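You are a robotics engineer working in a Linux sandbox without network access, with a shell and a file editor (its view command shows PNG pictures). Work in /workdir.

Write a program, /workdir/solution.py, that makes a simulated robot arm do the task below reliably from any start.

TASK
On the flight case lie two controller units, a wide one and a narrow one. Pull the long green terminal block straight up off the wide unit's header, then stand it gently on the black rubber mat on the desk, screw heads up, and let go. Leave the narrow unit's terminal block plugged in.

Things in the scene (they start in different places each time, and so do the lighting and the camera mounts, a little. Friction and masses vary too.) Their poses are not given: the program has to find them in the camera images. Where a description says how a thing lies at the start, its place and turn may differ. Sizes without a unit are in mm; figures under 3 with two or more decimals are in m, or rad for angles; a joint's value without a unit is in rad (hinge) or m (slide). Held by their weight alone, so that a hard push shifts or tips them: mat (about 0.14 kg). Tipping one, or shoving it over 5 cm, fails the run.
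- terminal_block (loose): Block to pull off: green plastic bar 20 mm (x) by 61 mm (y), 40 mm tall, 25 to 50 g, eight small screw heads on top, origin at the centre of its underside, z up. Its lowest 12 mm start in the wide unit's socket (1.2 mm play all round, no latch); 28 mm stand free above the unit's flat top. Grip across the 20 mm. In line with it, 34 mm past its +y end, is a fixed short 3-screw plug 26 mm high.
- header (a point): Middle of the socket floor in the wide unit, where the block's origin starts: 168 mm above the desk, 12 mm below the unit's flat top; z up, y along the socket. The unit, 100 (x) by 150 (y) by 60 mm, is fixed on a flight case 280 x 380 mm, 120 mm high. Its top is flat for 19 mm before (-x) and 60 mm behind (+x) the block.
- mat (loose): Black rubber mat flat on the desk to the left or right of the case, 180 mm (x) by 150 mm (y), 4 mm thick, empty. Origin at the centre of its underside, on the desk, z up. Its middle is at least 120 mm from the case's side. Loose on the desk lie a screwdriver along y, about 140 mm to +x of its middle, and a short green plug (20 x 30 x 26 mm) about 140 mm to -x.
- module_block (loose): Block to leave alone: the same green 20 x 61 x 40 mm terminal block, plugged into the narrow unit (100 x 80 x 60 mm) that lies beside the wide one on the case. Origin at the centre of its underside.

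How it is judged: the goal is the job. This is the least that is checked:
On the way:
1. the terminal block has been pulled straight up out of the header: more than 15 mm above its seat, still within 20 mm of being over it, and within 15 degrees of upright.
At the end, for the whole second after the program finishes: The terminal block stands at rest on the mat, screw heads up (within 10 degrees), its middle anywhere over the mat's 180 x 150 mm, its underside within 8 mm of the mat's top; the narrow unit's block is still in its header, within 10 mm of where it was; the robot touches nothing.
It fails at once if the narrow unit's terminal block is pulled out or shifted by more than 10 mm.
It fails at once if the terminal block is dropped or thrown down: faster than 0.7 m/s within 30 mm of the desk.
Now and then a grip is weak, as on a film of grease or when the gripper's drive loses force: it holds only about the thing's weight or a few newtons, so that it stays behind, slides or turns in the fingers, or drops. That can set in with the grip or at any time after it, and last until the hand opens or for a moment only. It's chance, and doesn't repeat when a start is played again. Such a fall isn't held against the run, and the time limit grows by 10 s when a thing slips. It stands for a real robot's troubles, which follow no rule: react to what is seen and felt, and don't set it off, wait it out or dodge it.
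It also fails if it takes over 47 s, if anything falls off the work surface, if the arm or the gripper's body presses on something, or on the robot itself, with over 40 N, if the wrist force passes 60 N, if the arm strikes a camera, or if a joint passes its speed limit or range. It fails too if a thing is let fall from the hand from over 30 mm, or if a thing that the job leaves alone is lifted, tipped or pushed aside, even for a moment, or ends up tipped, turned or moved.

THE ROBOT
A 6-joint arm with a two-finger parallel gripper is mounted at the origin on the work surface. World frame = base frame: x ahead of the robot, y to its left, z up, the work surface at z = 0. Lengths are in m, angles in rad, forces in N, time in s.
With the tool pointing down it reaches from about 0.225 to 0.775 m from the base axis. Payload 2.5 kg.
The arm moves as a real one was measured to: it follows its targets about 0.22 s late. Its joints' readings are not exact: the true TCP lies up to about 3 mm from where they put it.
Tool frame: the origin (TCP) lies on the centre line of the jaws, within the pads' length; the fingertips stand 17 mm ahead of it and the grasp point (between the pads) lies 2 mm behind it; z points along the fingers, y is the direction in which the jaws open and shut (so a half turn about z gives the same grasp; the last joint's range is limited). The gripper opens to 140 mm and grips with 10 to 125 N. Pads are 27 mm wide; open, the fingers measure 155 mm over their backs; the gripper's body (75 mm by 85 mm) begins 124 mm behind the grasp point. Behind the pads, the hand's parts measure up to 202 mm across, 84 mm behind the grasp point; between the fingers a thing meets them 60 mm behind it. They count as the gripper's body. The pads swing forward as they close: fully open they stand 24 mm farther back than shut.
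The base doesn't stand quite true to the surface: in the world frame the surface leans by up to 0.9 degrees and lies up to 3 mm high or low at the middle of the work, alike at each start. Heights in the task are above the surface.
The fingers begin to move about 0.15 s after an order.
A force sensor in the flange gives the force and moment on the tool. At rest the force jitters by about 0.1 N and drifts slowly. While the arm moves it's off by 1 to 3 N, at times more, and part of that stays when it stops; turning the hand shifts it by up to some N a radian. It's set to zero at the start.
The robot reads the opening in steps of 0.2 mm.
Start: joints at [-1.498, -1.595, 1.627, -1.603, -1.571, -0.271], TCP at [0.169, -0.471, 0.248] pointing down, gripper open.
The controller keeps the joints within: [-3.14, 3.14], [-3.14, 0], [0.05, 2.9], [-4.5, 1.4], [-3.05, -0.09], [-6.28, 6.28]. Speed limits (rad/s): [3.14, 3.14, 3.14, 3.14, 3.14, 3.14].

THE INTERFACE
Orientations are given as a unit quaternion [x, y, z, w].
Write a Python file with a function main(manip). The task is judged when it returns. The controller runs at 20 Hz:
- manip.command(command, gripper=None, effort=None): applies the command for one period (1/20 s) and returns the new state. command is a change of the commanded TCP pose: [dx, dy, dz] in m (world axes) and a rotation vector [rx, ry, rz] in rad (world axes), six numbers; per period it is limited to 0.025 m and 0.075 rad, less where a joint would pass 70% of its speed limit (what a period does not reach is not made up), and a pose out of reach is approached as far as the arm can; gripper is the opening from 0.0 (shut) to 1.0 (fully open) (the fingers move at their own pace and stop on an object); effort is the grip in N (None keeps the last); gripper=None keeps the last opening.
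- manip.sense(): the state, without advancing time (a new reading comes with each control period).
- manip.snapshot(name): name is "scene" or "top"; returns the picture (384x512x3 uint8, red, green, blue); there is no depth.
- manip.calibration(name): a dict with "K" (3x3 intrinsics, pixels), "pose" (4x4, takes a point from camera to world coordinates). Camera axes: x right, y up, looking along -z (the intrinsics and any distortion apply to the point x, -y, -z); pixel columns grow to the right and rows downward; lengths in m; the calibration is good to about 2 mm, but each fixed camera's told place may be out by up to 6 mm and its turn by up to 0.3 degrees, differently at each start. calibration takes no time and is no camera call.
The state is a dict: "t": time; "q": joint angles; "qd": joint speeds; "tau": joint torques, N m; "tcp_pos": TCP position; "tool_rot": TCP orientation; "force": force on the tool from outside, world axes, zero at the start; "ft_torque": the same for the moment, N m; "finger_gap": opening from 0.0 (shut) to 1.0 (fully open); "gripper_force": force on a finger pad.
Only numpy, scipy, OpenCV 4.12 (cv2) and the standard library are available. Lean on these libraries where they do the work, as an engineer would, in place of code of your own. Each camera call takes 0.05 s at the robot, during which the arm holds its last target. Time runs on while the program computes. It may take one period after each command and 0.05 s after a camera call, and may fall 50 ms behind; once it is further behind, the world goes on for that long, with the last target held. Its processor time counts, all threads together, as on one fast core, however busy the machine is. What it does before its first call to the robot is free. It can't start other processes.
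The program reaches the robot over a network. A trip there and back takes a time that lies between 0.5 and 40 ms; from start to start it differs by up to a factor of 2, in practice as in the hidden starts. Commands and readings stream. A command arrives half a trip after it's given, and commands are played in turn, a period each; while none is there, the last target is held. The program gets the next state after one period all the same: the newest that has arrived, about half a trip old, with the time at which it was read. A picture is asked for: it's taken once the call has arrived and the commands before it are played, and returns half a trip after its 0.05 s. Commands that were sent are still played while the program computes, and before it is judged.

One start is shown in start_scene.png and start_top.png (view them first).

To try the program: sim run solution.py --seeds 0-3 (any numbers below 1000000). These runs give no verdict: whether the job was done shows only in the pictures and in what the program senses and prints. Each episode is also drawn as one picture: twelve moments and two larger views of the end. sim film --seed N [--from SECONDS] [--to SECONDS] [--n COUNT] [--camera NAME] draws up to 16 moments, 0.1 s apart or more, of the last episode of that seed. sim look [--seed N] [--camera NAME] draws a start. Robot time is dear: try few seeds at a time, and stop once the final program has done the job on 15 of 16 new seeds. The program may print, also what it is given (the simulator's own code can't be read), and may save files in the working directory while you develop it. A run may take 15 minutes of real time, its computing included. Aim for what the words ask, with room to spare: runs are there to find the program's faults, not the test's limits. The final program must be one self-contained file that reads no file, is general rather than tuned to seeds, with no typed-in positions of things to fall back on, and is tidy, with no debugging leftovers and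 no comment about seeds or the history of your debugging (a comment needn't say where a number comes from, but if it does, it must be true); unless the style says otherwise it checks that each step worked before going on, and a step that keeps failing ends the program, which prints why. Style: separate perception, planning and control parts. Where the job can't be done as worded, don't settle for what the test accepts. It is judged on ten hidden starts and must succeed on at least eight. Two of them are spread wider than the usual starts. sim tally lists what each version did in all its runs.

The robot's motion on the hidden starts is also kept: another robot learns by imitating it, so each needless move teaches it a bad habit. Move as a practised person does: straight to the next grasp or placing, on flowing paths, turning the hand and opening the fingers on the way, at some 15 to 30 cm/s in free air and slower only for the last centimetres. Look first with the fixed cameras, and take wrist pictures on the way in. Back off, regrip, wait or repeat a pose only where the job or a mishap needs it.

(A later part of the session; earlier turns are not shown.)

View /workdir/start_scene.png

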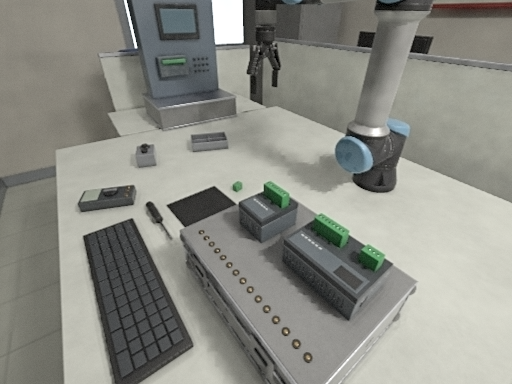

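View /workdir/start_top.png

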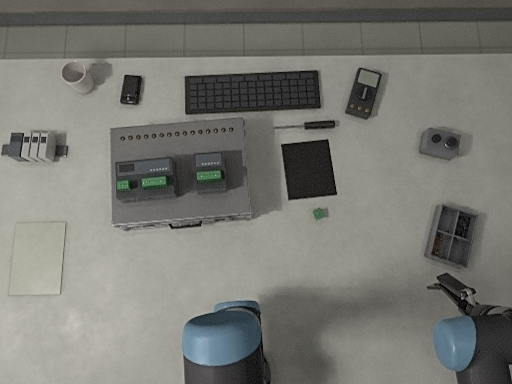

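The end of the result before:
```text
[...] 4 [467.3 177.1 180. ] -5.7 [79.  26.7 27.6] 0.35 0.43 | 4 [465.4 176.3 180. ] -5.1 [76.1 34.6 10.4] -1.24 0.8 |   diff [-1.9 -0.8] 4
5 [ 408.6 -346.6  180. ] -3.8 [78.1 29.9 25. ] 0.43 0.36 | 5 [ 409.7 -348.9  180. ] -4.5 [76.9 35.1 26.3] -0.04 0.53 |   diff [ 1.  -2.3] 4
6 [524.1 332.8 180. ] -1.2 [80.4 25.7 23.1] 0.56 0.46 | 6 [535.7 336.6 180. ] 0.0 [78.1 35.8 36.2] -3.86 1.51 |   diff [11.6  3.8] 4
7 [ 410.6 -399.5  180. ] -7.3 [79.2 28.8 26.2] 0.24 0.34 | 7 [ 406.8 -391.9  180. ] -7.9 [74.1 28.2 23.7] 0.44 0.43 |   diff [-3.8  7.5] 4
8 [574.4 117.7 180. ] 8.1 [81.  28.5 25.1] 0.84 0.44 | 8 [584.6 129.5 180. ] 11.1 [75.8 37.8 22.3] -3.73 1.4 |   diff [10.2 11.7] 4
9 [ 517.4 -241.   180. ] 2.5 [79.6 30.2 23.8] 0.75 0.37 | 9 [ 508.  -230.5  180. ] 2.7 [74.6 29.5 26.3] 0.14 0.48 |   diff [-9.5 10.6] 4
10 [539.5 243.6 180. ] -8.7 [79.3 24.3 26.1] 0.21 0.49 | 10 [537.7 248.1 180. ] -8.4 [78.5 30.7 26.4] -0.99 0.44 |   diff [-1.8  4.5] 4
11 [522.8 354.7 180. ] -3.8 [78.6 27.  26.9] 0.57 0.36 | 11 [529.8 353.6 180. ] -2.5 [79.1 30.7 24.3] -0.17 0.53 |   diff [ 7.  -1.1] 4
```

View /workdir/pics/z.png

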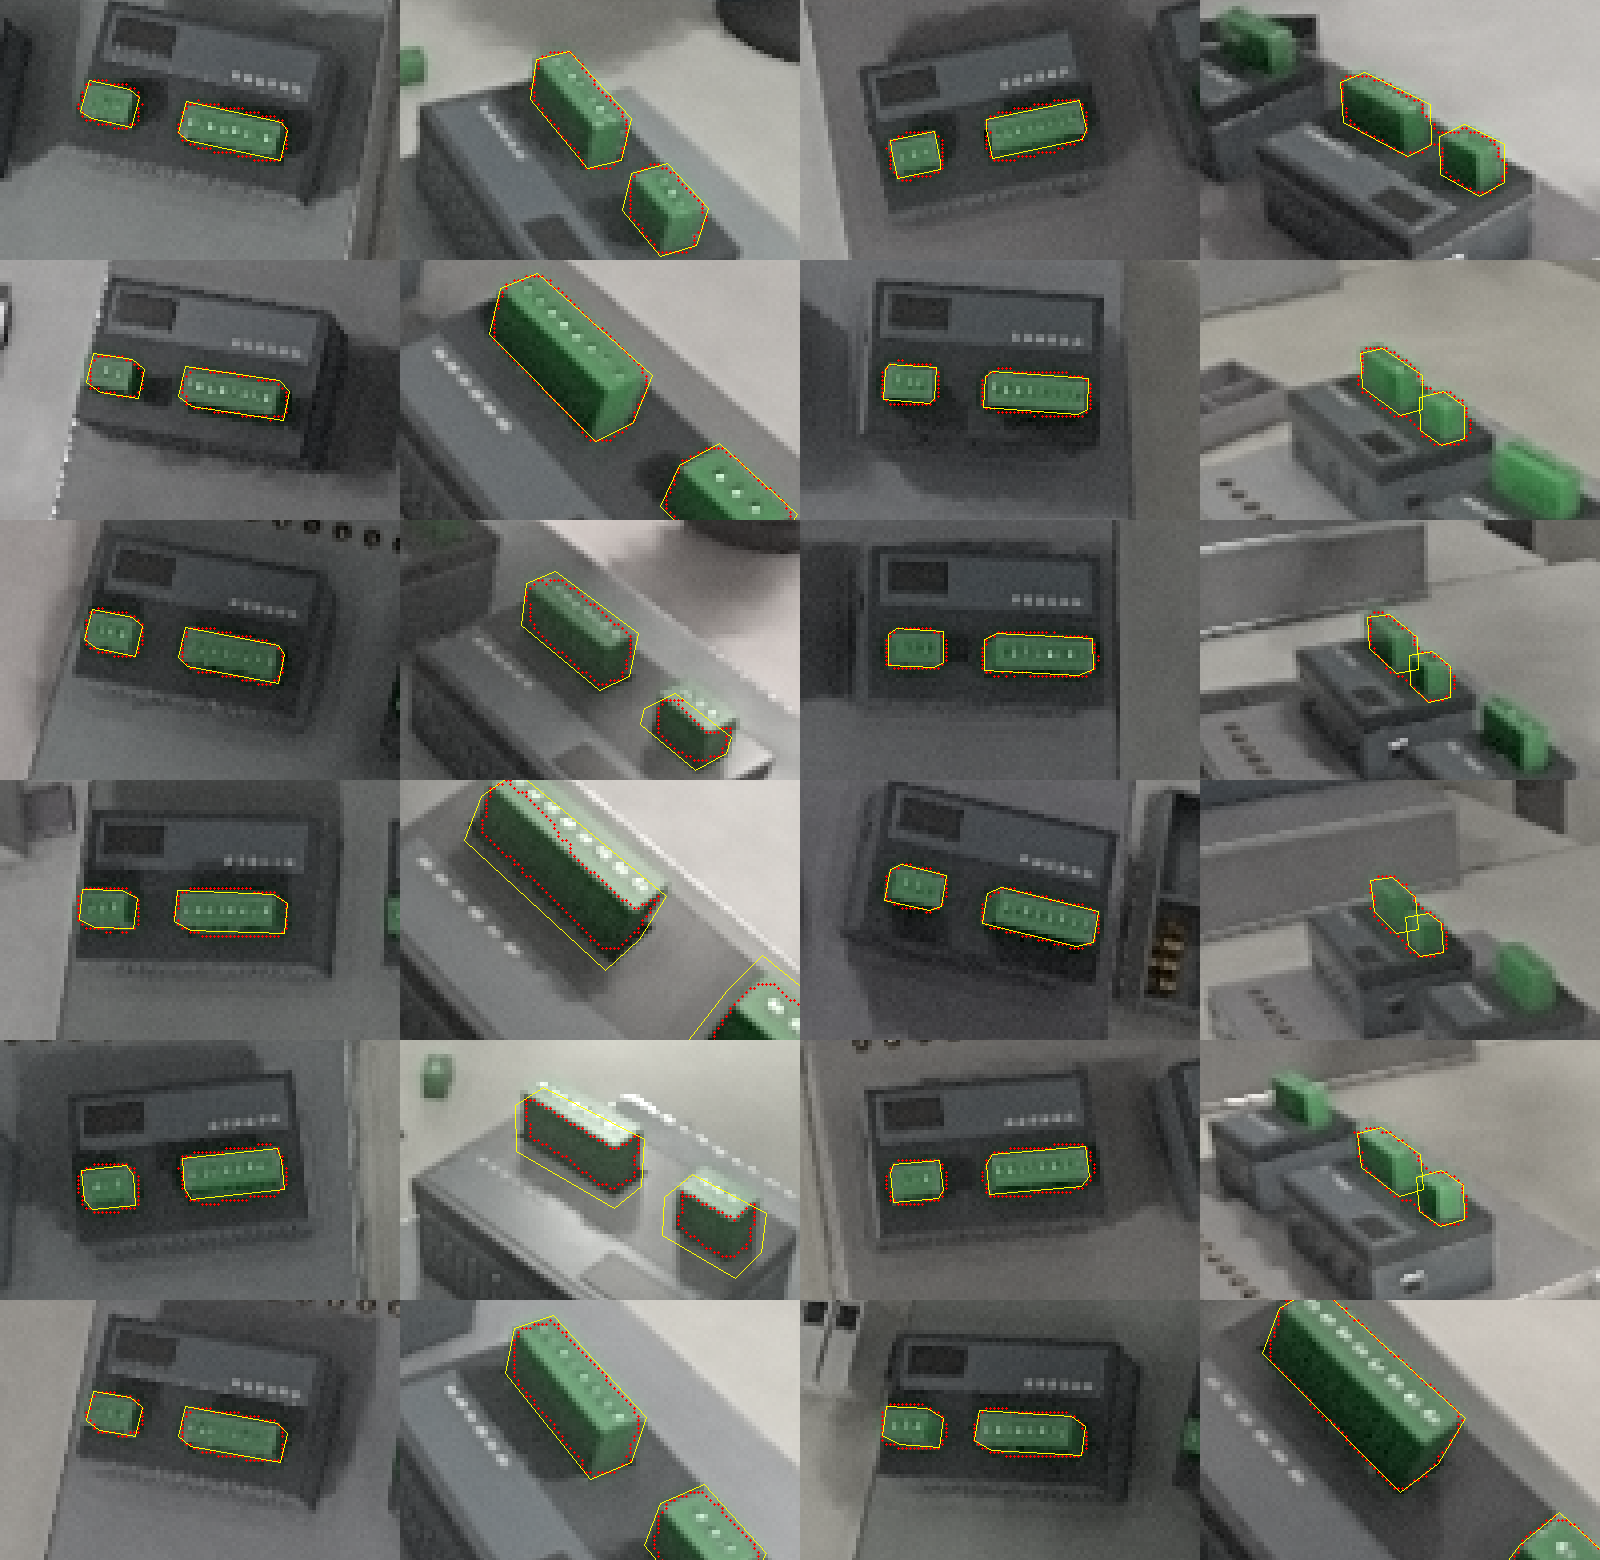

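```bash
cd /workdir; cat > exp1.py <<'E'
import numpy as np,pickle
from scipy.spatial.transform import Rotation as Ro
def main(m):
    s=m.sense(); P=s['tcp_pos'].copy(); R=Ro.from_quat(s['tool_rot']); L=[]
    def step(p,r,g=None,e=None,tag=''):
        nonlocal P,R,s
        s=m.command(np.r_[p-P,(r*R.inv()).as_rotvec()],g,e); P=p.copy();R=r; L.append((tag,P.copy(),g,s))
    def go(p,r,T,g=None,tag=''):
        p0,r0=P.copy(),R; n=int(T*20); w=(r*r0.inv()).as_rotvec()
        for k in range(1,n+1):
            u=k/n;u=u*u*(3-2*u); step(p0+(p-p0)*u,Ro.from_rotvec(w*u)*r0,g,tag=tag)
    yaw=np.radians(-12.9); X=np.array([np.cos(yaw),np.sin(yaw),0])
    r=Ro.from_matrix(np.c_[np.cross(-X,[0,0,-1]),-X,[0,0,-1]])
    b=np.array([.4617,.146,.206])
    go(b+[0,0,.07],r,3,.4,'go'); go(b,r,1,tag='down'); go(b,r,.4,tag='wait')
    for k in range(24): step(P,R,0.,10,'close')
    im=[m.snapshot('scene'),m.snapshot('top')]
    for k in range(40):
        f=(s['force']-L[84][3]['force'])@X
        step(P+X*np.clip(f*1e-4,-5e-4,5e-4),R,0.,10,'centre')
    for k in range(8): step(P,R,0.,30,'grip')
    go(P+[0,0,.07],r,1,tag='lift'); go(np.array([.50,-.13,.27]),r,1.6,tag='carry'); go(np.array([.50,-.13,.06]),r,1.2,tag='lower')
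    f0=s['force']
    for k in range(60):
        step(P-[0,0,.001],R,tag='touch')
        if k==6:f0=s['force']
        if k>6 and s['force'][2]-f0[2]>4: break
    go(P,R,.6,tag='hold'); im+=[m.snapshot('scene'),m.snapshot('top')]
    go(P,R,.6,.4,tag='open'); go(P+[0,0,.08],R,.8,tag='up'); go(P,R,.3);im+=[m.snapshot('scene'),m.snapshot('top')]
    pickle.dump((L,im),open('/workdir/data/exp1.pkl','wb'))
E
sim run exp1.py --seeds 0-0; python3 -c "
import pickle,numpy as np,cv2
np.set_printoptions(precision=1,suppress=True,linewidth=200)
L,im=pickle.load(open('data/exp1.pkl','rb'))
for k,(t,P,g,s) in enumerate(L):
  if t in('go','carry','lower') and k%4: continue
  print(t,'%.2f'%s['t'],P*1e3,(s['tcp_pos']-P)*1e3,s['force'],'gap %.1f gf %.1f'%(s['finger_gap']*140,s['gripper_force']),s['ft_torque']*10)
cv2.imwrite('pics/z.png',np.vstack([np.hstack(im[::2]),np.hstack(im[1::2])])[...,::-1])
"; ls pics
```

View /workdir/pics/z.png

```text
seed 0: stopped at 13.09 s: the force at the wrist passed 60 N (13.09 s)
  peaks (forces smoothed over 0.04 s; joint_speed as a share of its limit): {'wrist_N': 61.68, 'joint_speed': 0.39}
seed 0 drawn, picture: /workdir/pics/film_14_0.png
1 run
all_scene.png
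all_top.png
film_14_0.png
look_1.png
z.png
Traceback (most recent call last):
  File "<string>", line 4, in <module>
    L,im=pickle.load(open('data/exp1.pkl','rb'))
                     ~~~~^^^^^^^^^^^^^^^^^^^^^^
FileNotFoundError: [Errno 2] No such file or directory: 'data/exp1.pkl'
```

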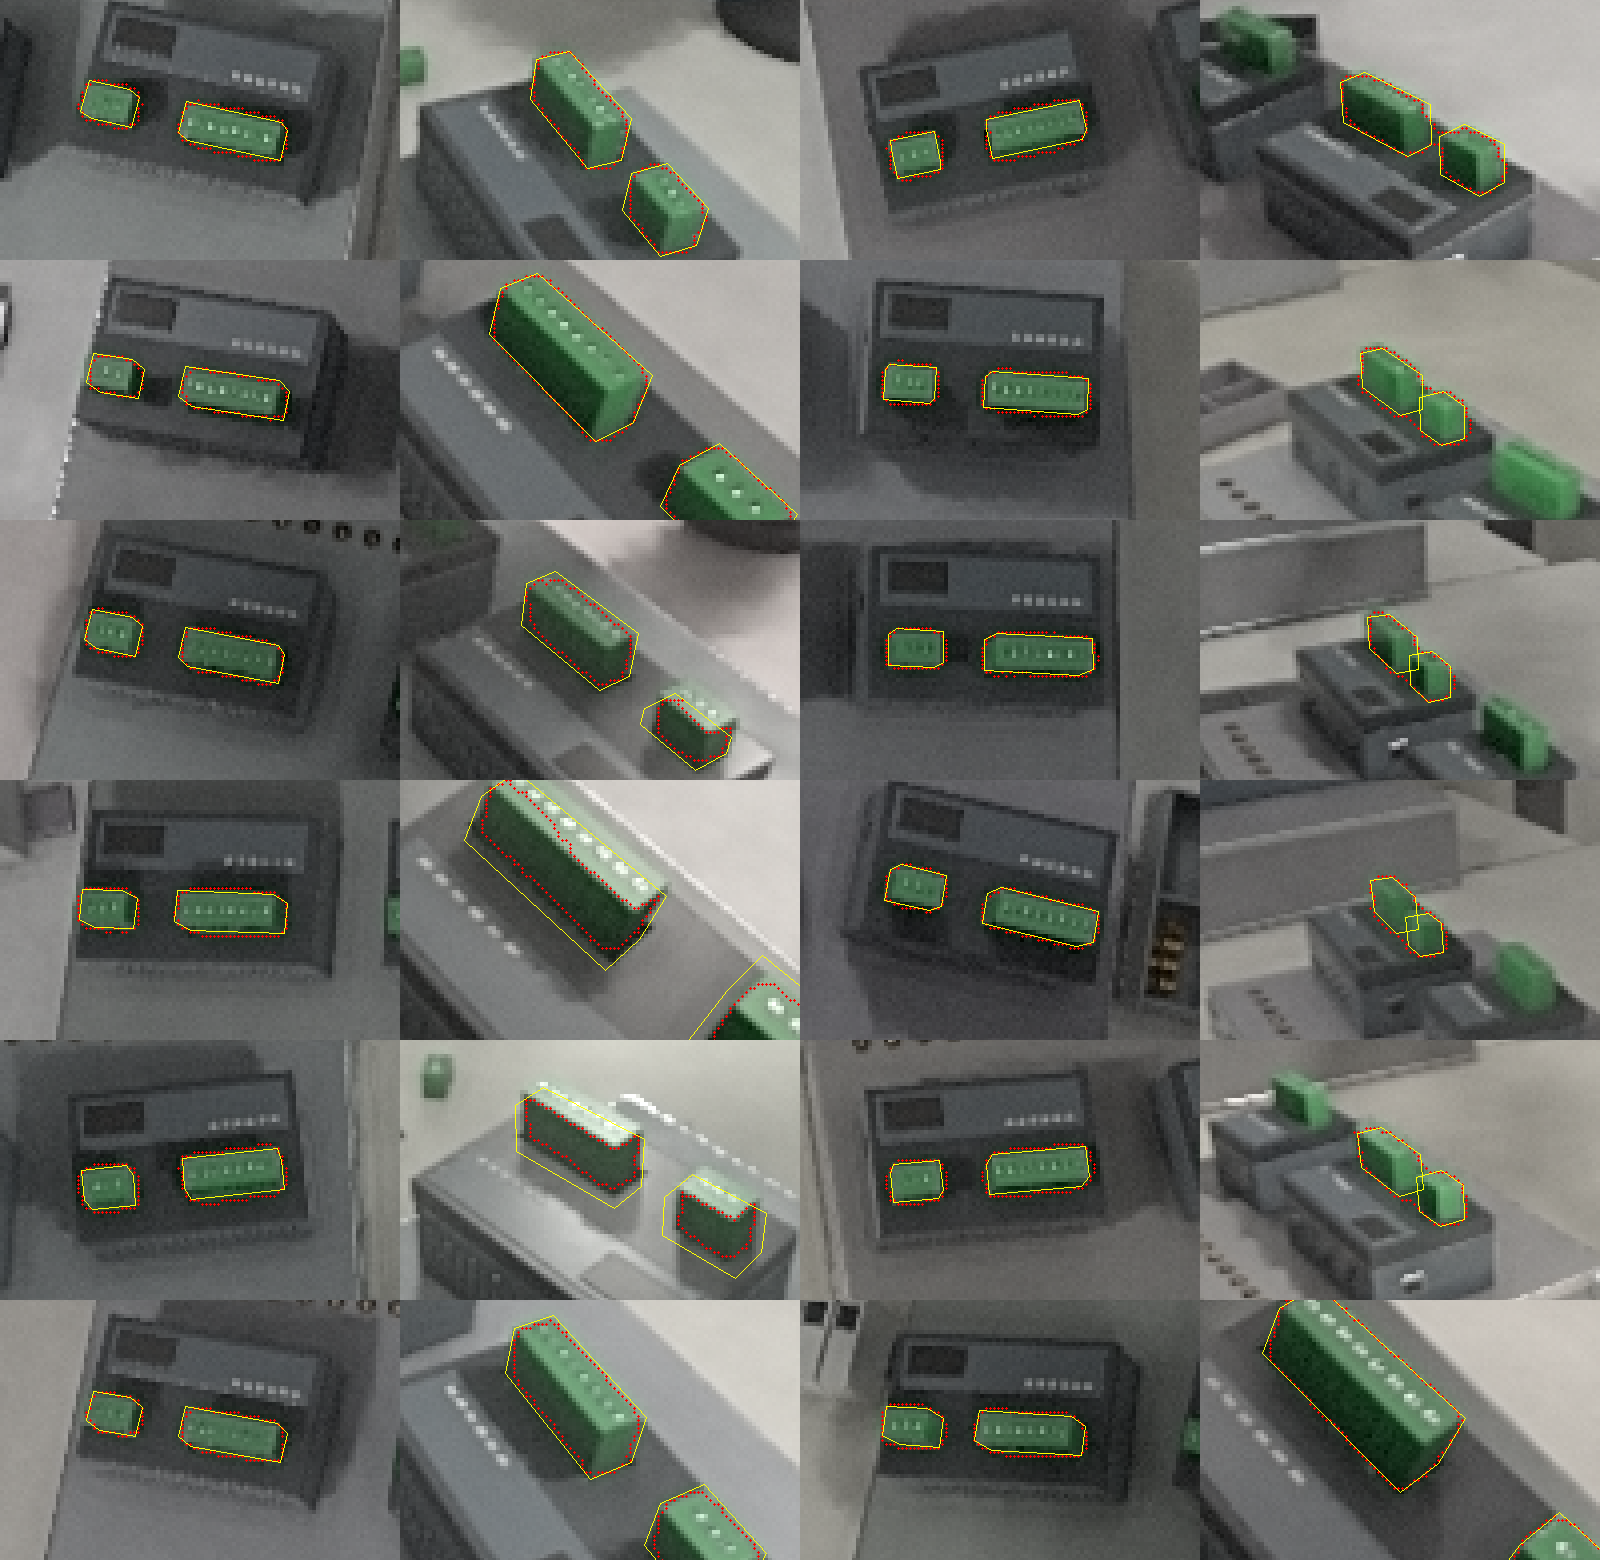

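View /workdir/pics/film_14_0.png

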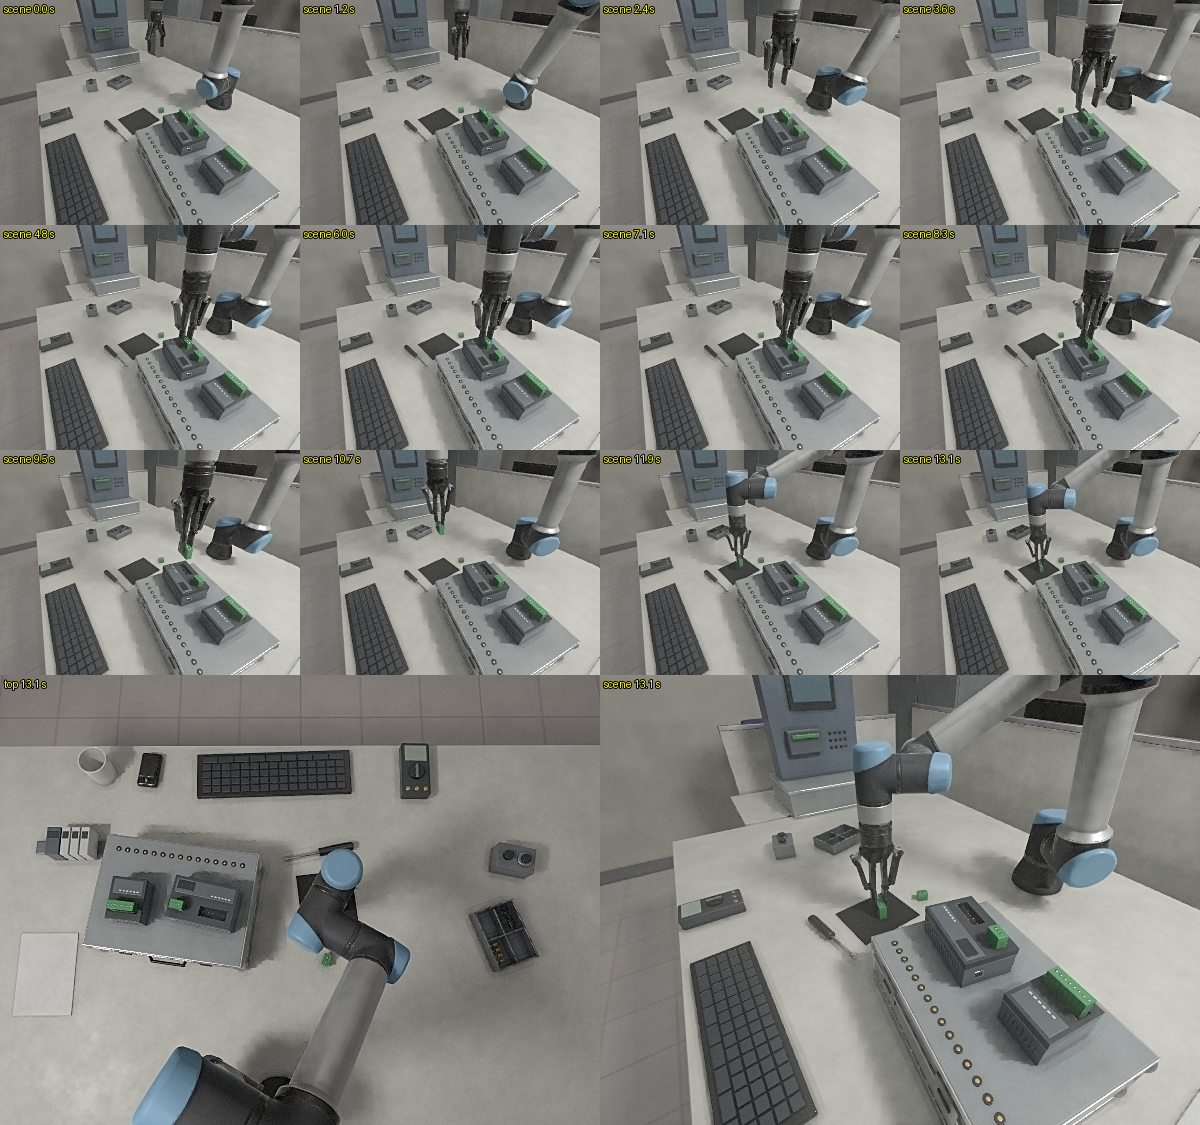

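```bash
cd /workdir; python3 - <<'E'
t=open('exp1.py').read()
t=t.replace("step(P-[0,0,.001],R,tag='touch')","step(P-[0,0,.0006],R,tag='touch')").replace("-f0[2]>4: break","-f0[2]>2.5: break\n    step(s['tcp_pos']+[0,0,.0003],R,tag='back')").replace("0.,30,'grip'","0.,20,'grip'")
t=t.replace("def main(m):","L=[];im=[]\ndef main(m):\n    try: run(m)\n    finally: pickle.dump((L,im),open('/workdir/data/exp1.pkl','wb'))\ndef run(m):\n    global im").replace("; L=[]\n","\n")
open('exp1.py','w').write(t)
E
sim run exp1.py --seeds 0-0; python3 -c "
import pickle,numpy as np,cv2
np.set_printoptions(precision=1,suppress=True,linewidth=200)
L,im=pickle.load(open('data/exp1.pkl','rb'))
for k,(t,P,g,s) in enumerate(L):
  if t in('go','carry','lower','up') and k%4: continue
  print(t,'%.2f'%s['t'],P*1e3,(s['tcp_pos']-P)*1e3,s['force'],'gap %.1f gf %.1f'%(s['finger_gap']*140,s['gripper_force']))
"
```

```text
seed 0: ran (17.37 s)
  peaks (forces smoothed over 0.04 s; joint_speed as a share of its limit): {'wrist_N': 25.58, 'joint_speed': 0.39}
seed 0 drawn, picture: /workdir/pics/film_15_0.png
1 run
go 0.05 [ 168.8 -470.2  248.2] [-0.2 -0.5 -0. ] [-0.1 -0.   0. ] gap 140.0 gf 0.0
go 0.25 [ 174.3 -458.6  248.7] [ -4.9 -10.3  -0.5] [-0.5 -0.8 -0.7] gap 117.6 gf 0.0
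go 0.45 [ 186.3 -433.3  249.9] [-11.4 -24.1  -1.1] [-0.3 -0.8 -0. ] gap 67.7 gf 0.0
go 0.65 [ 203.9 -396.4  251.5] [-17.2 -36.8  -1.6] [-0.4  0.2  0.3] gap 56.0 gf 0.0
go 0.85 [ 225.8 -350.3  253.6] [-21.9 -47.5  -1.9] [ 0.6 -1.5  0.1] gap 56.0 gf 0.0
go 1.05 [ 251.1 -297.   256. ] [-25.3 -55.8  -2.1] [ 0.6 -0.6 -0.3] gap 56.0 gf 0.0
go 1.25 [ 278.8 -238.8  258.7] [-27.5 -61.8  -2.4] [ 0.7 -0.9  0.1] gap 56.0 gf 0.0
go 1.45 [ 307.8 -177.8  261.4] [-28.7 -65.4  -2.6] [ 1.4 -1.8 -0.4] gap 56.0 gf 0.0
go 1.65 [ 337.  -116.3  264.2] [-28.9 -66.9  -2.8] [2.6 0.1 0.1] gap 56.0 gf 0.0
go 1.85 [365.5 -56.4 266.9] [-28.4 -66.   -2.8] [ 3.4 -1.4 -0.6] gap 56.0 gf 0.0
go 2.05 [392.1  -0.4 269.4] [-27.  -62.8  -2.6] [ 4.3 -1.5 -0.1] gap 56.0 gf 0.0
go 2.25 [415.9  49.6 271.7] [-24.6 -56.9  -2.2] [ 3.6 -1.6  0.5] gap 56.0 gf 0.0
go 2.45 [435.8  91.4 273.5] [-21.1 -48.4  -1.7] [ 3.6 -0.9 -0.5] gap 56.0 gf 0.0
go 2.65 [450.7 122.8 275. ] [-16.4 -37.4  -1.3] [ 4.5 -1.9 -0.4] gap 56.0 gf 0.0
go 2.85 [459.6 141.5 275.8] [-10.6 -23.9  -0.8] [ 4.5 -2.8  0. ] gap 56.0 gf 0.0
down 3.05 [461.7 146.  275.5] [-3.8 -8.6  0.2] [ 5.2 -2.3 -0.1] gap 56.0 gf 0.0
down 3.10 [461.7 146.  274. ] [-2.6 -5.8  1.7] [ 5.  -1.6 -0.1] gap 56.0 gf 0.0
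down 3.15 [461.7 146.  271.7] [-1.7 -3.9  3.9] [ 4.7 -2.6 -0.6] gap 56.0 gf 0.0
down 3.20 [461.7 146.  268.7] [-1.1 -2.5  6.5] [ 4.3 -2.7  0.1] gap 56.0 gf 0.0
down 3.25 [461.7 146.  265.1] [-0.7 -1.7  9.1] [ 4.7 -2.6  0.7] gap 56.0 gf 0.0
down 3.30 [461.7 146.  260.9] [-0.4 -1.1 11.7] [ 4.4 -2.4  0.1] gap 56.0 gf 0.0
down 3.35 [461.7 146.  256.3] [-0.2 -0.7 14.2] [ 4.2 -2.8  0.7] gap 56.0 gf 0.0
down 3.40 [461.7 146.  251.4] [-0.1 -0.4 16.3] [ 4.  -2.4  0.7] gap 56.0 gf 0.0
down 3.45 [461.7 146.  246.2] [ 0.  -0.3 18.2] [ 4.1 -2.2  0.9] gap 56.0 gf 0.0
down 3.50 [461.7 146.  241. ] [ 0.1 -0.2 19.6] [ 4.6 -1.6  0.1] gap 56.0 gf 0.0
down 3.55 [461.7 146.  235.8] [ 0.1 -0.1 20.6] [ 4.5 -2.5 -0.2] gap 56.0 gf 0.0
down 3.60 [461.7 146.  230.6] [ 0.2 -0.1 21.2] [ 4.  -2.4 -0.6] gap 56.0 gf 0.0
down 3.65 [461.7 146.  225.7] [ 0.2 -0.  21.3] [ 4.2 -2.1 -0.2] gap 56.0 gf 0.0
down 3.70 [461.7 146.  221.1] [ 0.2 -0.  21. ] [ 4.5 -2.4  0.1] gap 56.0 gf 0.0
down 3.75 [461.7 146.  216.9] [ 0.2 -0.  20.3] [ 4.4 -2.  -0.6] gap 56.0 gf 0.0
down 3.80 [461.7 146.  213.3] [ 0.2 -0.  19.1] [ 4.7 -2.7  0.4] gap 56.0 gf 0.0
down 3.85 [461.7 146.  210.3] [ 0.2 -0.  17.5] [ 4.5 -2.6  0.3] gap 56.0 gf 0.0
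down 3.90 [461.7 146.  208. ] [ 0.1  0.  15.4] [ 4.7 -2.6 -0.7] gap 56.0 gf 0.0
down 3.95 [461.7 146.  206.5] [ 0.1 -0.  12.8] [ 4.3 -2.  -0.3] gap 56.0 gf 0.0
down 4.00 [461.7 146.  206. ] [ 0.1 -0.   9.9] [ 3.8 -1.6 -0.2] gap 56.0 gf 0.0
wait 4.05 [461.7 146.  206. ] [0. 0. 7.] [ 4.5 -2.  -0.5] gap 56.0 gf 0.0
wait 4.10 [461.7 146.  206. ] [ 0.  -0.   4.7] [ 4.6 -2.4 -0.3] gap 56.0 gf 0.0
wait 4.15 [461.7 146.  206. ] [ 0.  -0.   3.2] [ 4.5 -2.  -0.1] gap 56.0 gf 0.0
wait 4.20 [461.7 146.  206. ] [0.  0.  2.1] [ 4.6 -2.1  0.1] gap 56.0 gf 0.0
wait 4.25 [461.7 146.  206. ] [-0.   0.   1.3] [ 5.  -2.3  0.2] gap 56.0 gf 0.0
wait 4.30 [461.7 146.  206. ] [-0.  -0.   0.9] [ 5.  -2.2 -0.1] gap 56.0 gf 0.0
wait 4.35 [461.7 146.  206. ] [-0.   0.   0.6] [ 4.6 -2.5 -0.4] gap 56.0 gf 0.0
wait 4.40 [461.7 146.  206. ] [-0.   0.   0.4] [ 4.3 -2.2 -0.3] gap 56.0 gf 0.0
close 4.45 [461.7 146.  206. ] [-0.   0.   0.2] [ 4.6 -2.2 -0.5] gap 56.0 gf 0.0
close 4.50 [461.7 146.  206. ] [0.  0.  0.1] [ 4.8 -2.3 -0.2] gap 56.0 gf 0.0
close 4.55 [461.7 146.  206. ] [ 0.  -0.   0.1] [ 4.7 -2.2 -0.1] gap 56.0 gf 0.0
close 4.60 [461.7 146.  206. ] [0.  0.  0.1] [ 4.7 -2.2 -0.3] gap 46.0 gf 0.0
close 4.65 [461.7 146.  206. ] [0. 0. 0.] [ 4.7 -2.2 -0.3] gap 33.6 gf 0.0
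close 4.70 [461.7 146.  206. ] [-0.7  0.2 -0.1] [-14.9  -0.1  17.7] gap 24.8 gf 9.7
close 4.75 [461.7 146.  206. ] [-1.4  0.4  0. ] [-14.1  -0.9  15.4] gap 23.4 gf 9.4
close 4.80 [461.7 146.  206. ] [-1.5  0.4  0.1] [-13.9  -0.7  14.2] gap 23.1 gf 9.4
close 4.85 [461.7 146.  206. ] [-1.5  0.5  0.1] [-13.9  -1.1  14.5] gap 22.9 gf 9.4
close 4.90 [461.7 146.  206. ] [-1.5  0.5  0.1] [-13.9  -0.7  14.2] gap 22.9 gf 9.4
close 4.95 [461.7 146.  206. ] [-1.5  0.5  0.1] [-13.9  -0.7  14.3] gap 22.9 gf 9.4
close 5.00 [461.7 146.  206. ] [-1.5  0.5  0.1] [-14.1  -0.8  14.5] gap 22.9 gf 9.4
close 5.05 [461.7 146.  206. ] [-1.5  0.5  0.1] [-14.2  -0.9  14.5] gap 22.9 gf 9.4
close 5.10 [461.7 146.  206. ] [-1.5  0.5  0.1] [-14.   -0.9  14.3] gap 22.9 gf 9.4
close 5.15 [461.7 146.  206. ] [-1.5  0.5  0.1] [-14.1  -0.8  14.3] gap 22.9 gf 9.4
close 5.20 [461.7 146.  206. ] [-1.5  0.5  0.1] [-14.1  -0.8  14.1] gap 22.9 gf 9.4
close 5.25 [461.7 146.  206. ] [-1.5  0.5  0.1] [-14.2  -1.2  14.3] gap 22.9 gf 9.4
close 5.30 [461.7 146.  206. ] [-1.5  0.5  0.1] [-13.9  -0.7  14.2] gap 22.9 gf 9.4
close 5.35 [461.7 146.  206. ] [-1.5  0.5  0.1] [-13.8  -0.6  14.7] gap 22.9 gf 9.4
close 5.40 [461.7 146.  206. ] [-1.5  0.5  0.1] [-14.1  -0.7  14.2] gap 22.9 gf 9.4
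close 5.45 [461.7 146.  206. ] [-1.5  0.5  0.1] [-14.   -0.8  14.4] gap 22.9 gf 9.4
close 5.50 [461.7 146.  206. ] [-1.5  0.5  0.1] [-14.1  -0.9  14.1] gap 22.9 gf 9.4
close 5.55 [461.7 146.  206. ] [-1.5  0.5  0.1] [-13.9  -1.   14.6] gap 22.9 gf 9.4
close 5.60 [461.7 146.  206. ] [-1.5  0.5  0.1] [-14.2  -1.2  14.2] gap 22.9 gf 9.4
centre 5.76 [461.2 146.1 206. ] [-1.   0.3  0.1] [-13.9  -0.9  14.3] gap 22.9 gf 9.4
centre 5.81 [460.7 146.2 206. ] [-0.6  0.2  0.1] [-13.8  -0.5  14.3] gap 22.9 gf 9.4
centre 5.86 [460.2 146.3 206. ] [-0.2  0.2  0.1] [-13.7  -0.7  14.6] gap 22.6 gf 9.4
centre 5.91 [459.8 146.4 206. ] [0.1 0.1 0.1] [-13.8  -0.9  14.7] gap 22.2 gf 9.4
centre 5.96 [459.3 146.6 206. ] [0.2 0.  0.1] [-13.9  -0.9  14.8] gap 21.7 gf 9.4
centre 6.01 [458.8 146.7 206. ] [0.4 0.  0.1] [-13.9  -0.6  15.2] gap 20.9 gf 9.4
centre 6.06 [458.3 146.8 206. ] [0.5 0.  0.2] [-13.9  -0.7  15.3] gap 20.2 gf 9.5
centre 6.11 [457.8 146.9 206. ] [ 0.7 -0.   0.2] [-9.7 -0.9 11.4] gap 19.8 gf 9.5
centre 6.16 [457.3 147.  206. ] [ 1.  -0.1  0.2] [-6.1 -1.   8.4] gap 19.7 gf 9.5
centre 6.21 [456.8 147.1 206. ] [ 1.3 -0.2  0.2] [-2.6 -1.3  6. ] gap 19.7 gf 9.6
centre 6.26 [456.3 147.2 206. ] [ 1.6 -0.2  0.2] [ 0.6 -1.3  3.7] gap 19.7 gf 9.6
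centre 6.31 [455.9 147.3 206. ] [ 1.8 -0.3  0.2] [ 3.5 -1.5  1.6] gap 19.5 gf 9.6
centre 6.36 [455.7 147.4 206. ] [ 1.7 -0.3  0.2] [ 5.4 -2.2  0.7] gap 19.5 gf 9.7
centre 6.41 [455.8 147.4 206. ] [ 1.3 -0.3  0.2] [ 5.4 -2.2  1. ] gap 19.5 gf 9.7
centre 6.46 [455.8 147.3 206. ] [ 0.9 -0.2  0.2] [ 5.1 -2.3  1. ] gap 19.5 gf 9.7
centre 6.51 [455.8 147.3 206. ] [ 0.7 -0.1  0.2] [ 4.8 -2.4  1.3] gap 19.5 gf 9.7
centre 6.56 [455.8 147.3 206. ] [ 0.5 -0.1  0.2] [ 5.  -2.6  1. ] gap 19.5 gf 9.7
centre 6.61 [455.8 147.3 206. ] [ 0.4 -0.1  0.2] [ 5.2 -2.1  1.1] gap 19.5 gf 9.7
centre 6.66 [455.8 147.3 206. ] [ 0.3 -0.   0.1] [ 5.2 -2.   1.4] gap 19.5 gf 9.7
centre 6.71 [455.8 147.3 206. ] [ 0.2 -0.   0.1] [ 5.  -2.1  1.1] gap 19.5 gf 9.7
centre 6.76 [455.8 147.3 206. ] [ 0.2 -0.   0.1] [ 5.1 -2.1  1.5] gap 19.5 gf 9.7
centre 6.81 [455.8 147.3 206. ] [ 0.2 -0.   0.1] [ 5.3 -2.3  1.2] gap 19.5 gf 9.7
centre 6.86 [455.9 147.3 206. ] [ 0.1 -0.   0.1] [ 4.8 -2.1  1.2] gap 19.5 gf 9.7
centre 6.91 [455.8 147.3 206. ] [ 0.1 -0.   0.1] [ 4.9 -2.   1.1] gap 19.5 gf 9.7
centre 6.96 [455.8 147.3 206. ] [ 0.2 -0.   0.2] [ 5.1 -2.   1.1] gap 19.5 gf 9.7
centre 7.01 [455.8 147.3 206. ] [ 0.2 -0.   0.1] [ 5.2 -2.2  1.4] gap 19.5 gf 9.7
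centre 7.06 [455.8 147.3 206. ] [ 0.1 -0.   0.1] [ 5.2 -2.   1.2] gap 19.5 gf 9.7
centre 7.11 [455.8 147.3 206. ] [ 0.1 -0.   0.2] [ 4.9 -1.9  1.1] gap 19.5 gf 9.7
centre 7.16 [455.8 147.3 206. ] [ 0.1 -0.   0.2] [ 5.1 -1.9  1.3] gap 19.5 gf 9.7
centre 7.21 [455.8 147.3 206. ] [ 0.1 -0.   0.2] [ 4.9 -2.1  1.3] gap 19.5 gf 9.7
centre 7.26 [455.8 147.3 206. ] [ 0.2 -0.   0.1] [ 4.9 -2.1  1.3] gap 19.5 gf 9.7
centre 7.31 [455.8 147.4 206. ] [ 0.2 -0.   0.2] [ 5.3 -2.   1.2] gap 19.5 gf 9.7
centre 7.36 [455.8 147.3 206. ] [ 0.1 -0.   0.2] [ 5.2 -2.1  1.1] gap 19.5 gf 9.7
centre 7.41 [455.8 147.3 206. ] [ 0.1 -0.   0.2] [ 4.9 -2.2  1.3] gap 19.5 gf 9.7
centre 7.46 [455.8 147.3 206. ] [ 0.1 -0.   0.2] [ 4.9 -2.   1.4] gap 19.5 gf 9.7
centre 7.51 [455.8 147.3 206. ] [ 0.1 -0.   0.2] [ 5.  -1.9  1.1] gap 19.5 gf 9.7
centre 7.56 [455.8 147.4 206. ] [ 0.2 -0.   0.2] [ 5.2 -2.2  1.3] gap 19.5 gf 9.7
centre 7.61 [455.8 147.3 206. ] [ 0.1 -0.   0.1] [ 5.1 -2.   1.3] gap 19.5 gf 9.7
centre 7.66 [455.8 147.3 206. ] [ 0.1 -0.   0.1] [ 5.2 -1.8  1.2] gap 19.5 gf 9.7
centre 7.71 [455.8 147.3 206. ] [ 0.1 -0.   0.1] [ 5.  -2.1  1.3] gap 19.5 gf 9.7
grip 7.76 [455.8 147.3 206. ] [ 0.1 -0.   0.2] [ 5.  -1.8  1.9] gap 18.9 gf 23.5
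grip 7.81 [455.8 147.3 206. ] [ 0.2 -0.   0.2] [ 5.  -2.1  2.1] gap 18.9 gf 23.5
grip 7.86 [455.8 147.3 206. ] [ 0.2 -0.   0.2] [ 4.8 -2.1  2.2] gap 18.9 gf 23.5
grip 7.91 [455.8 147.3 206. ] [ 0.2 -0.   0.2] [ 4.8 -2.1  2.1] gap 18.9 gf 23.5
grip 7.96 [455.8 147.3 206. ] [ 0.1 -0.   0.2] [ 4.8 -2.   2.3] gap 18.9 gf 23.5
grip 8.01 [455.8 147.3 206. ] [ 0.1 -0.   0.2] [ 4.8 -2.   2.4] gap 18.9 gf 23.5
grip 8.06 [455.8 147.3 206. ] [ 0.1 -0.   0.2] [ 5.  -2.   2.1] gap 18.9 gf 23.5
grip 8.11 [455.8 147.3 206. ] [ 0.2 -0.   0.2] [ 5.1 -2.   2.1] gap 18.9 gf 23.5
lift 8.16 [455.8 147.3 206.5] [ 0.2 -0.  -0.3] [ 4.9 -2.   2.3] gap 18.9 gf 23.5
lift 8.21 [455.8 147.3 208. ] [ 0.1 -0.  -1.7] [ 5.2 -1.9  1.4] gap 18.9 gf 23.4
lift 8.26 [455.8 147.3 210.3] [ 0.  -0.  -3.9] [ 5.1 -2.  -0.7] gap 18.9 gf 23.2
lift 8.31 [455.8 147.3 213.3] [-0.  -0.  -6.6] [ 4.7 -2.2 -0.6] gap 18.9 gf 23.2
lift 8.36 [455.8 147.3 216.9] [-0.1 -0.  -9.2] [ 4.8 -2.9 -0.8] gap 18.9 gf 23.2
lift 8.41 [455.8 147.3 221.1] [ -0.1  -0.  -11.8] [ 4.5 -2.3 -0.9] gap 18.9 gf 23.2
lift 8.46 [455.8 147.3 225.7] [ -0.   -0.  -14.3] [ 4.6 -2.2 -0.9] gap 18.9 gf 23.2
lift 8.51 [455.8 147.3 230.6] [ -0.   -0.  -16.4] [ 4.7 -1.3 -1.3] gap 18.9 gf 23.2
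lift 8.56 [455.8 147.3 235.8] [ -0.    0.  -18.2] [ 4.4 -2.1 -0.9] gap 18.9 gf 23.2
lift 8.61 [455.8 147.3 241. ] [  0.    0.  -19.6] [ 4.4 -3.  -1.7] gap 18.9 gf 23.2
lift 8.66 [455.8 147.3 246.2] [  0.1   0.  -20.6] [ 4.3 -3.1 -1.6] gap 18.9 gf 23.2
lift 8.71 [455.8 147.3 251.4] [  0.1   0.  -21.2] [ 4.6 -2.8 -0.5] gap 18.9 gf 23.2
lift 8.76 [455.8 147.3 256.3] [  0.1   0.  -21.4] [ 5.6 -1.9 -1.1] gap 18.9 gf 23.2
lift 8.81 [455.8 147.3 260.9] [  0.2   0.  -21.1] [ 4.6 -2.1 -1.2] gap 18.9 gf 23.2
lift 8.86 [455.8 147.3 265.1] [  0.2   0.  -20.3] [ 4.3 -2.4 -1.2] gap 18.9 gf 23.2
lift 8.91 [455.8 147.3 268.7] [  0.2   0.  -19.1] [ 4.5 -2.9 -0.5] gap 18.9 gf 23.2
lift 8.96 [455.8 147.3 271.7] [  0.2   0.  -17.5] [ 4.2 -3.1 -0.7] gap 18.9 gf 23.2
lift 9.01 [455.8 147.3 274. ] [  0.2   0.  -15.4] [ 4.2 -2.5 -0.2] gap 18.9 gf 23.2
lift 9.06 [455.8 147.3 275.5] [  0.2   0.  -12.9] [ 3.6 -2.5 -0.6] gap 18.9 gf 23.2
lift 9.11 [455.8 147.3 276. ] [ 0.2  0.  -9.9] [ 4.1 -2.6 -0.8] gap 18.9 gf 23.2
carry 9.16 [456.  146.5 276. ] [ 0.1  0.8 -7. ] [ 4.9 -1.9 -0.3] gap 18.9 gf 23.2
carry 9.36 [458.7 129.1 275.6] [-2.4 15.4 -1. ] [ 5.  -0.9 -0.8] gap 18.9 gf 23.2
carry 9.56 [464.3  93.9 274.8] [-5.2 33.7  0.5] [ 4.5 -1.4 -0.6] gap 18.9 gf 23.2
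carry 9.76 [471.8  47.2 273.8] [-7.  47.2  1. ] [ 4.7 -1.6 -0.4] gap 18.9 gf 23.2
carry 9.96 [480.   -4.3 272.7] [-7.7 54.2  1.2] [ 3.6 -2.1 -1.1] gap 18.9 gf 23.2
carry 10.16 [487.9 -54.2 271.6] [-7.5 54.1  1.2] [ 4.  -1.1 -1.3] gap 18.9 gf 23.2
carry 10.36 [494.6 -96.  270.7] [-6.4 47.   1. ] [ 4.6 -3.1 -0.4] gap 18.9 gf 23.2
carry 10.56 [ 498.9 -123.1  270.1] [-4.5 32.8  0.7] [ 4.9 -2.3 -0.3] gap 18.9 gf 23.2
lower 10.76 [ 500.  -130.   268.9] [-1.6 12.2  1.3] [ 3.7 -3.1  0.2] gap 18.9 gf 23.2
lower 10.96 [ 500.  -130.   246.5] [-0.2  2.3 19.8] [ 5.1 -2.1 -0.2] gap 18.9 gf 23.2
lower 11.16 [ 500.  -130.   203.6] [ 0.4  0.2 41.2] [ 3.8 -1.6 -0.3] gap 18.9 gf 23.2
lower 11.36 [ 500.  -130.   151.9] [ 0.9 -0.4 52.8] [ 4.2 -2.8  0.2] gap 18.9 gf 23.2
lower 11.56 [ 500.  -130.   103.2] [ 1.1 -0.6 52.3] [ 3.9 -2.5  0.1] gap 18.9 gf 23.2
lower 11.76 [ 500. -130.   69.] [ 0.9 -0.5 39.3] [ 4.4 -2.9  0.1] gap 18.9 gf 23.2
touch 11.96 [ 500.  -130.    59.4] [ 0.3 -0.2 15.7] [ 5.3 -2.4 -1.5] gap 18.9 gf 23.2
touch 12.01 [ 500.  -130.    58.8] [ 0.2 -0.1 11.3] [ 4.4 -3.  -1.6] gap 18.9 gf 23.2
touch 12.06 [ 500.  -130.    58.2] [ 0.1 -0.1  8.4] [ 4.6 -1.7 -1.1] gap 18.9 gf 23.2
touch 12.11 [ 500.  -130.    57.6] [ 0.  -0.   6.4] [ 4.8 -2.2 -0.1] gap 18.9 gf 23.2
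touch 12.16 [ 500. -130.   57.] [ 0.  -0.   5.1] [ 4.6 -2.  -0.6] gap 18.9 gf 23.2
touch 12.21 [ 500.  -130.    56.4] [ 0.  -0.   4.2] [ 4.3 -2.3 -0.2] gap 18.9 gf 23.2
touch 12.26 [ 500.  -130.    55.8] [-0.   0.   3.6] [ 4.3 -1.6 -0.2] gap 18.9 gf 23.2
touch 12.31 [ 500.  -130.    55.2] [-0.   0.   3.2] [ 4.2 -1.9 -0.1] gap 18.9 gf 23.2
touch 12.36 [ 500.  -130.    54.6] [-0.  0.  3.] [ 4.4 -1.8 -0.2] gap 18.9 gf 23.2
touch 12.41 [ 500. -130.   54.] [-0.   0.   2.8] [ 3.8 -1.9 -0.3] gap 18.9 gf 23.2
touch 12.46 [ 500.  -130.    53.4] [-0.   0.   2.7] [ 4.1 -1.9 -0.2] gap 18.9 gf 23.2
touch 12.51 [ 500.  -130.    52.8] [-0.   0.   2.7] [ 4.9 -1.7 -0.3] gap 18.9 gf 23.2
touch 12.56 [ 500.  -130.    52.2] [-0.   0.   2.6] [ 4.6 -1.8 -0.2] gap 18.9 gf 23.2
touch 12.61 [ 500.  -130.    51.6] [-0.   0.   2.6] [ 4.7 -1.9 -0.1] gap 18.9 gf 23.2
touch 12.66 [ 500. -130.   51.] [-0.   0.   2.6] [ 5.  -2.   0.2] gap 18.9 gf 23.2
touch 12.71 [ 500.  -130.    50.4] [-0.   0.   2.6] [ 4.8 -2.2 -0.1] gap 18.9 gf 23.2
touch 12.76 [ 500.  -130.    49.8] [-0.   0.   2.6] [ 4.6 -2.   0.2] gap 18.9 gf 23.2
touch 12.81 [ 500.  -130.    49.2] [-0.   0.   2.6] [ 5.1 -1.4 -0.2] gap 18.9 gf 23.2
touch 12.86 [ 500.  -130.    48.6] [-0.   0.   2.6] [ 4.7 -2.2 -0.2] gap 18.9 gf 23.2
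touch 12.91 [ 500. -130.   48.] [-0.   0.   2.6] [ 4.6 -2.4 -0.1] gap 18.9 gf 23.2
touch 12.96 [ 500.  -130.    47.4] [-0.   0.   2.6] [ 4.9 -2.6  0.2] gap 18.9 gf 23.2
touch 13.01 [ 500.  -130.    46.8] [-0.   0.   2.6] [ 5.1 -2.7  0.1] gap 18.9 gf 23.2
touch 13.06 [ 500.  -130.    46.2] [-0.   0.   2.6] [ 5.  -2.4 -0.1] gap 18.9 gf 23.2
touch 13.11 [ 500.  -130.    45.6] [-0.   0.   2.6] [ 4.9 -2.  -0.1] gap 18.9 gf 23.2
touch 13.16 [ 500. -130.   45.] [-0.   0.   2.6] [ 4.8 -2.3  0. ] gap 18.9 gf 23.2
touch 13.21 [ 500.  -130.    44.4] [-0.   0.   2.6] [ 4.7 -2.5 -0. ] gap 18.9 gf 23.2
touch 13.26 [ 500.  -130.    43.8] [-0.   0.   2.6] [ 4.5 -2.5 -0.3] gap 18.9 gf 23.2
touch 13.31 [ 500.  -130.    43.2] [-0.   0.   2.6] [ 4.4 -2.7 -0.3] gap 18.9 gf 23.2
touch 13.36 [ 500.  -130.    42.6] [-0.   0.   2.6] [ 4.1 -2.4 -0.1] gap 18.9 gf 23.2
touch 13.41 [ 500. -130.   42.] [-0.   0.   2.6] [ 4.  -2.3 -0.1] gap 18.9 gf 23.2
touch 13.46 [ 500.  -130.    41.4] [-0.   0.   2.6] [ 3.8 -1.9 -0. ] gap 18.9 gf 23.2
touch 13.51 [ 500.  -130.    40.8] [0.  0.  2.6] [ 0.5  0.1 12.1] gap 18.9 gf 24.4
back 13.56 [ 500.  -130.    43.7] [ 0.1 -0.1 -0.4] [-5.5  2.8 24.5] gap 18.9 gf 25.5
hold 13.61 [ 500.  -130.    43.7] [ 0.1 -0.1 -0.4] [-6.1  3.2 24.9] gap 18.9 gf 25.6
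hold 13.66 [ 500.  -130.    43.7] [ 0.1 -0.  -0.3] [-2.8  1.1 16.1] gap 18.9 gf 24.7
hold 13.71 [ 500.  -130.    43.7] [ 0.   0.  -0.3] [-0.7  0.  10.1] gap 18.9 gf 24.2
hold 13.76 [ 500.  -130.    43.7] [-0.   0.  -0.2] [ 1.2 -0.7  5.7] gap 18.9 gf 23.8
hold 13.81 [ 500.  -130.    43.7] [-0.   0.  -0.2] [ 2.5 -1.4  2.7] gap 18.9 gf 23.5
hold 13.86 [ 500.  -130.    43.7] [ 0.   0.  -0.2] [ 3.5 -2.1  0.8] gap 18.9 gf 23.3
hold 13.91 [ 500.  -130.    43.7] [ 0.  -0.  -0.1] [ 4.2 -2.1  0.4] gap 18.9 gf 23.2
hold 13.96 [ 500.  -130.    43.7] [ 0.  -0.  -0.1] [ 3.7 -2.1  0.3] gap 18.9 gf 23.2
hold 14.01 [ 500.  -130.    43.7] [-0.   0.  -0.1] [ 3.9 -2.  -0.1] gap 18.9 gf 23.2
hold 14.06 [ 500.  -130.    43.7] [-0.   0.  -0.1] [ 4.  -2.  -0.1] gap 18.9 gf 23.2
hold 14.11 [ 500.  -130.    43.7] [-0.   0.  -0.1] [ 4.  -1.9 -0. ] gap 18.9 gf 23.2
hold 14.16 [ 500.  -130.    43.7] [-0.  0. -0.] [ 4.2 -2.1 -0.1] gap 18.9 gf 23.2
open 14.32 [ 500.  -130.    43.7] [-0.  0. -0.] [ 3.9 -1.9  0. ] gap 18.9 gf 23.2
open 14.37 [ 500.  -130.    43.7] [-0.  0. -0.] [ 3.9 -2.  -0. ] gap 18.9 gf 23.2
open 14.42 [ 500.  -130.    43.7] [-0.  0. -0.] [ 4.1 -1.7  0.1] gap 18.9 gf 23.2
open 14.47 [ 500.  -130.    43.7] [-0.  0. -0.] [ 4.1 -2.2  0.3] gap 28.8 gf 0.0
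open 14.52 [ 500.  -130.    43.7] [ 0.  0. -0.] [ 3.8 -2.   0.2] gap 41.2 gf 0.0
open 14.57 [ 500.  -130.    43.7] [ 0.  0. -0.] [ 4.1 -2.1  0.5] gap 53.6 gf 0.0
open 14.62 [ 500.  -130.    43.7] [ 0. -0. -0.] [ 4.1 -2.1  0.3] gap 56.0 gf 0.0
open 14.67 [ 500.  -130.    43.7] [0. 0. 0.] [ 4.1 -2.2  0.3] gap 56.0 gf 0.0
open 14.72 [ 500.  -130.    43.7] [ 0.  0. -0.] [ 4.1 -2.2  0.3] gap 56.0 gf 0.0
open 14.77 [ 500.  -130.    43.7] [ 0.  0. -0.] [ 4.2 -2.   0.2] gap 56.0 gf 0.0
open 14.82 [ 500.  -130.    43.7] [ 0.  0. -0.] [ 4.  -2.1  0.1] gap 56.0 gf 0.0
open 14.87 [ 500.  -130.    43.7] [0. 0. 0.] [ 4.  -1.9  0.1] gap 56.0 gf 0.0
up 15.07 [ 500.  -130.    56.2] [ -0.1   0.  -11.3] [ 4.  -2.1 -0.3] gap 56.0 gf 0.0
up 15.27 [ 500.  -130.    83.7] [ -0.    0.  -26.1] [ 4.4 -2.3 -1.1] gap 56.0 gf 0.0
up 15.47 [ 500.  -130.   111.2] [  0.3  -0.1 -28.9] [ 4.2 -2.2 -0.8] gap 56.0 gf 0.0
up 15.67 [ 500.  -130.   123.7] [  0.4  -0.2 -16.2] [ 5.2 -2.2 -0.7] gap 56.0 gf 0.0
 15.72 [ 500.  -130.   123.7] [  0.4  -0.2 -11.5] [ 5.1 -1.9  0.5] gap 56.0 gf 0.0
 15.77 [ 500.  -130.   123.7] [ 0.3 -0.2 -7.8] [ 4.6 -2.3 -0.1] gap 56.0 gf 0.0
 15.82 [ 500.  -130.   123.7] [ 0.3 -0.1 -5.2] [ 4.3 -2.3 -0.1] gap 56.0 gf 0.0
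 15.87 [ 500.  -130.   123.7] [ 0.2 -0.1 -3.4] [ 4.3 -1.7 -0.2] gap 56.0 gf 0.0
 15.92 [ 500.  -130.   123.7] [ 0.2 -0.1 -2.2] [ 4.4 -1.8 -0.6] gap 56.0 gf 0.0
 15.97 [ 500.  -130.   123.7] [ 0.1 -0.1 -1.4] [ 4.6 -1.6 -0.6] gap 56.0 gf 0.0
```

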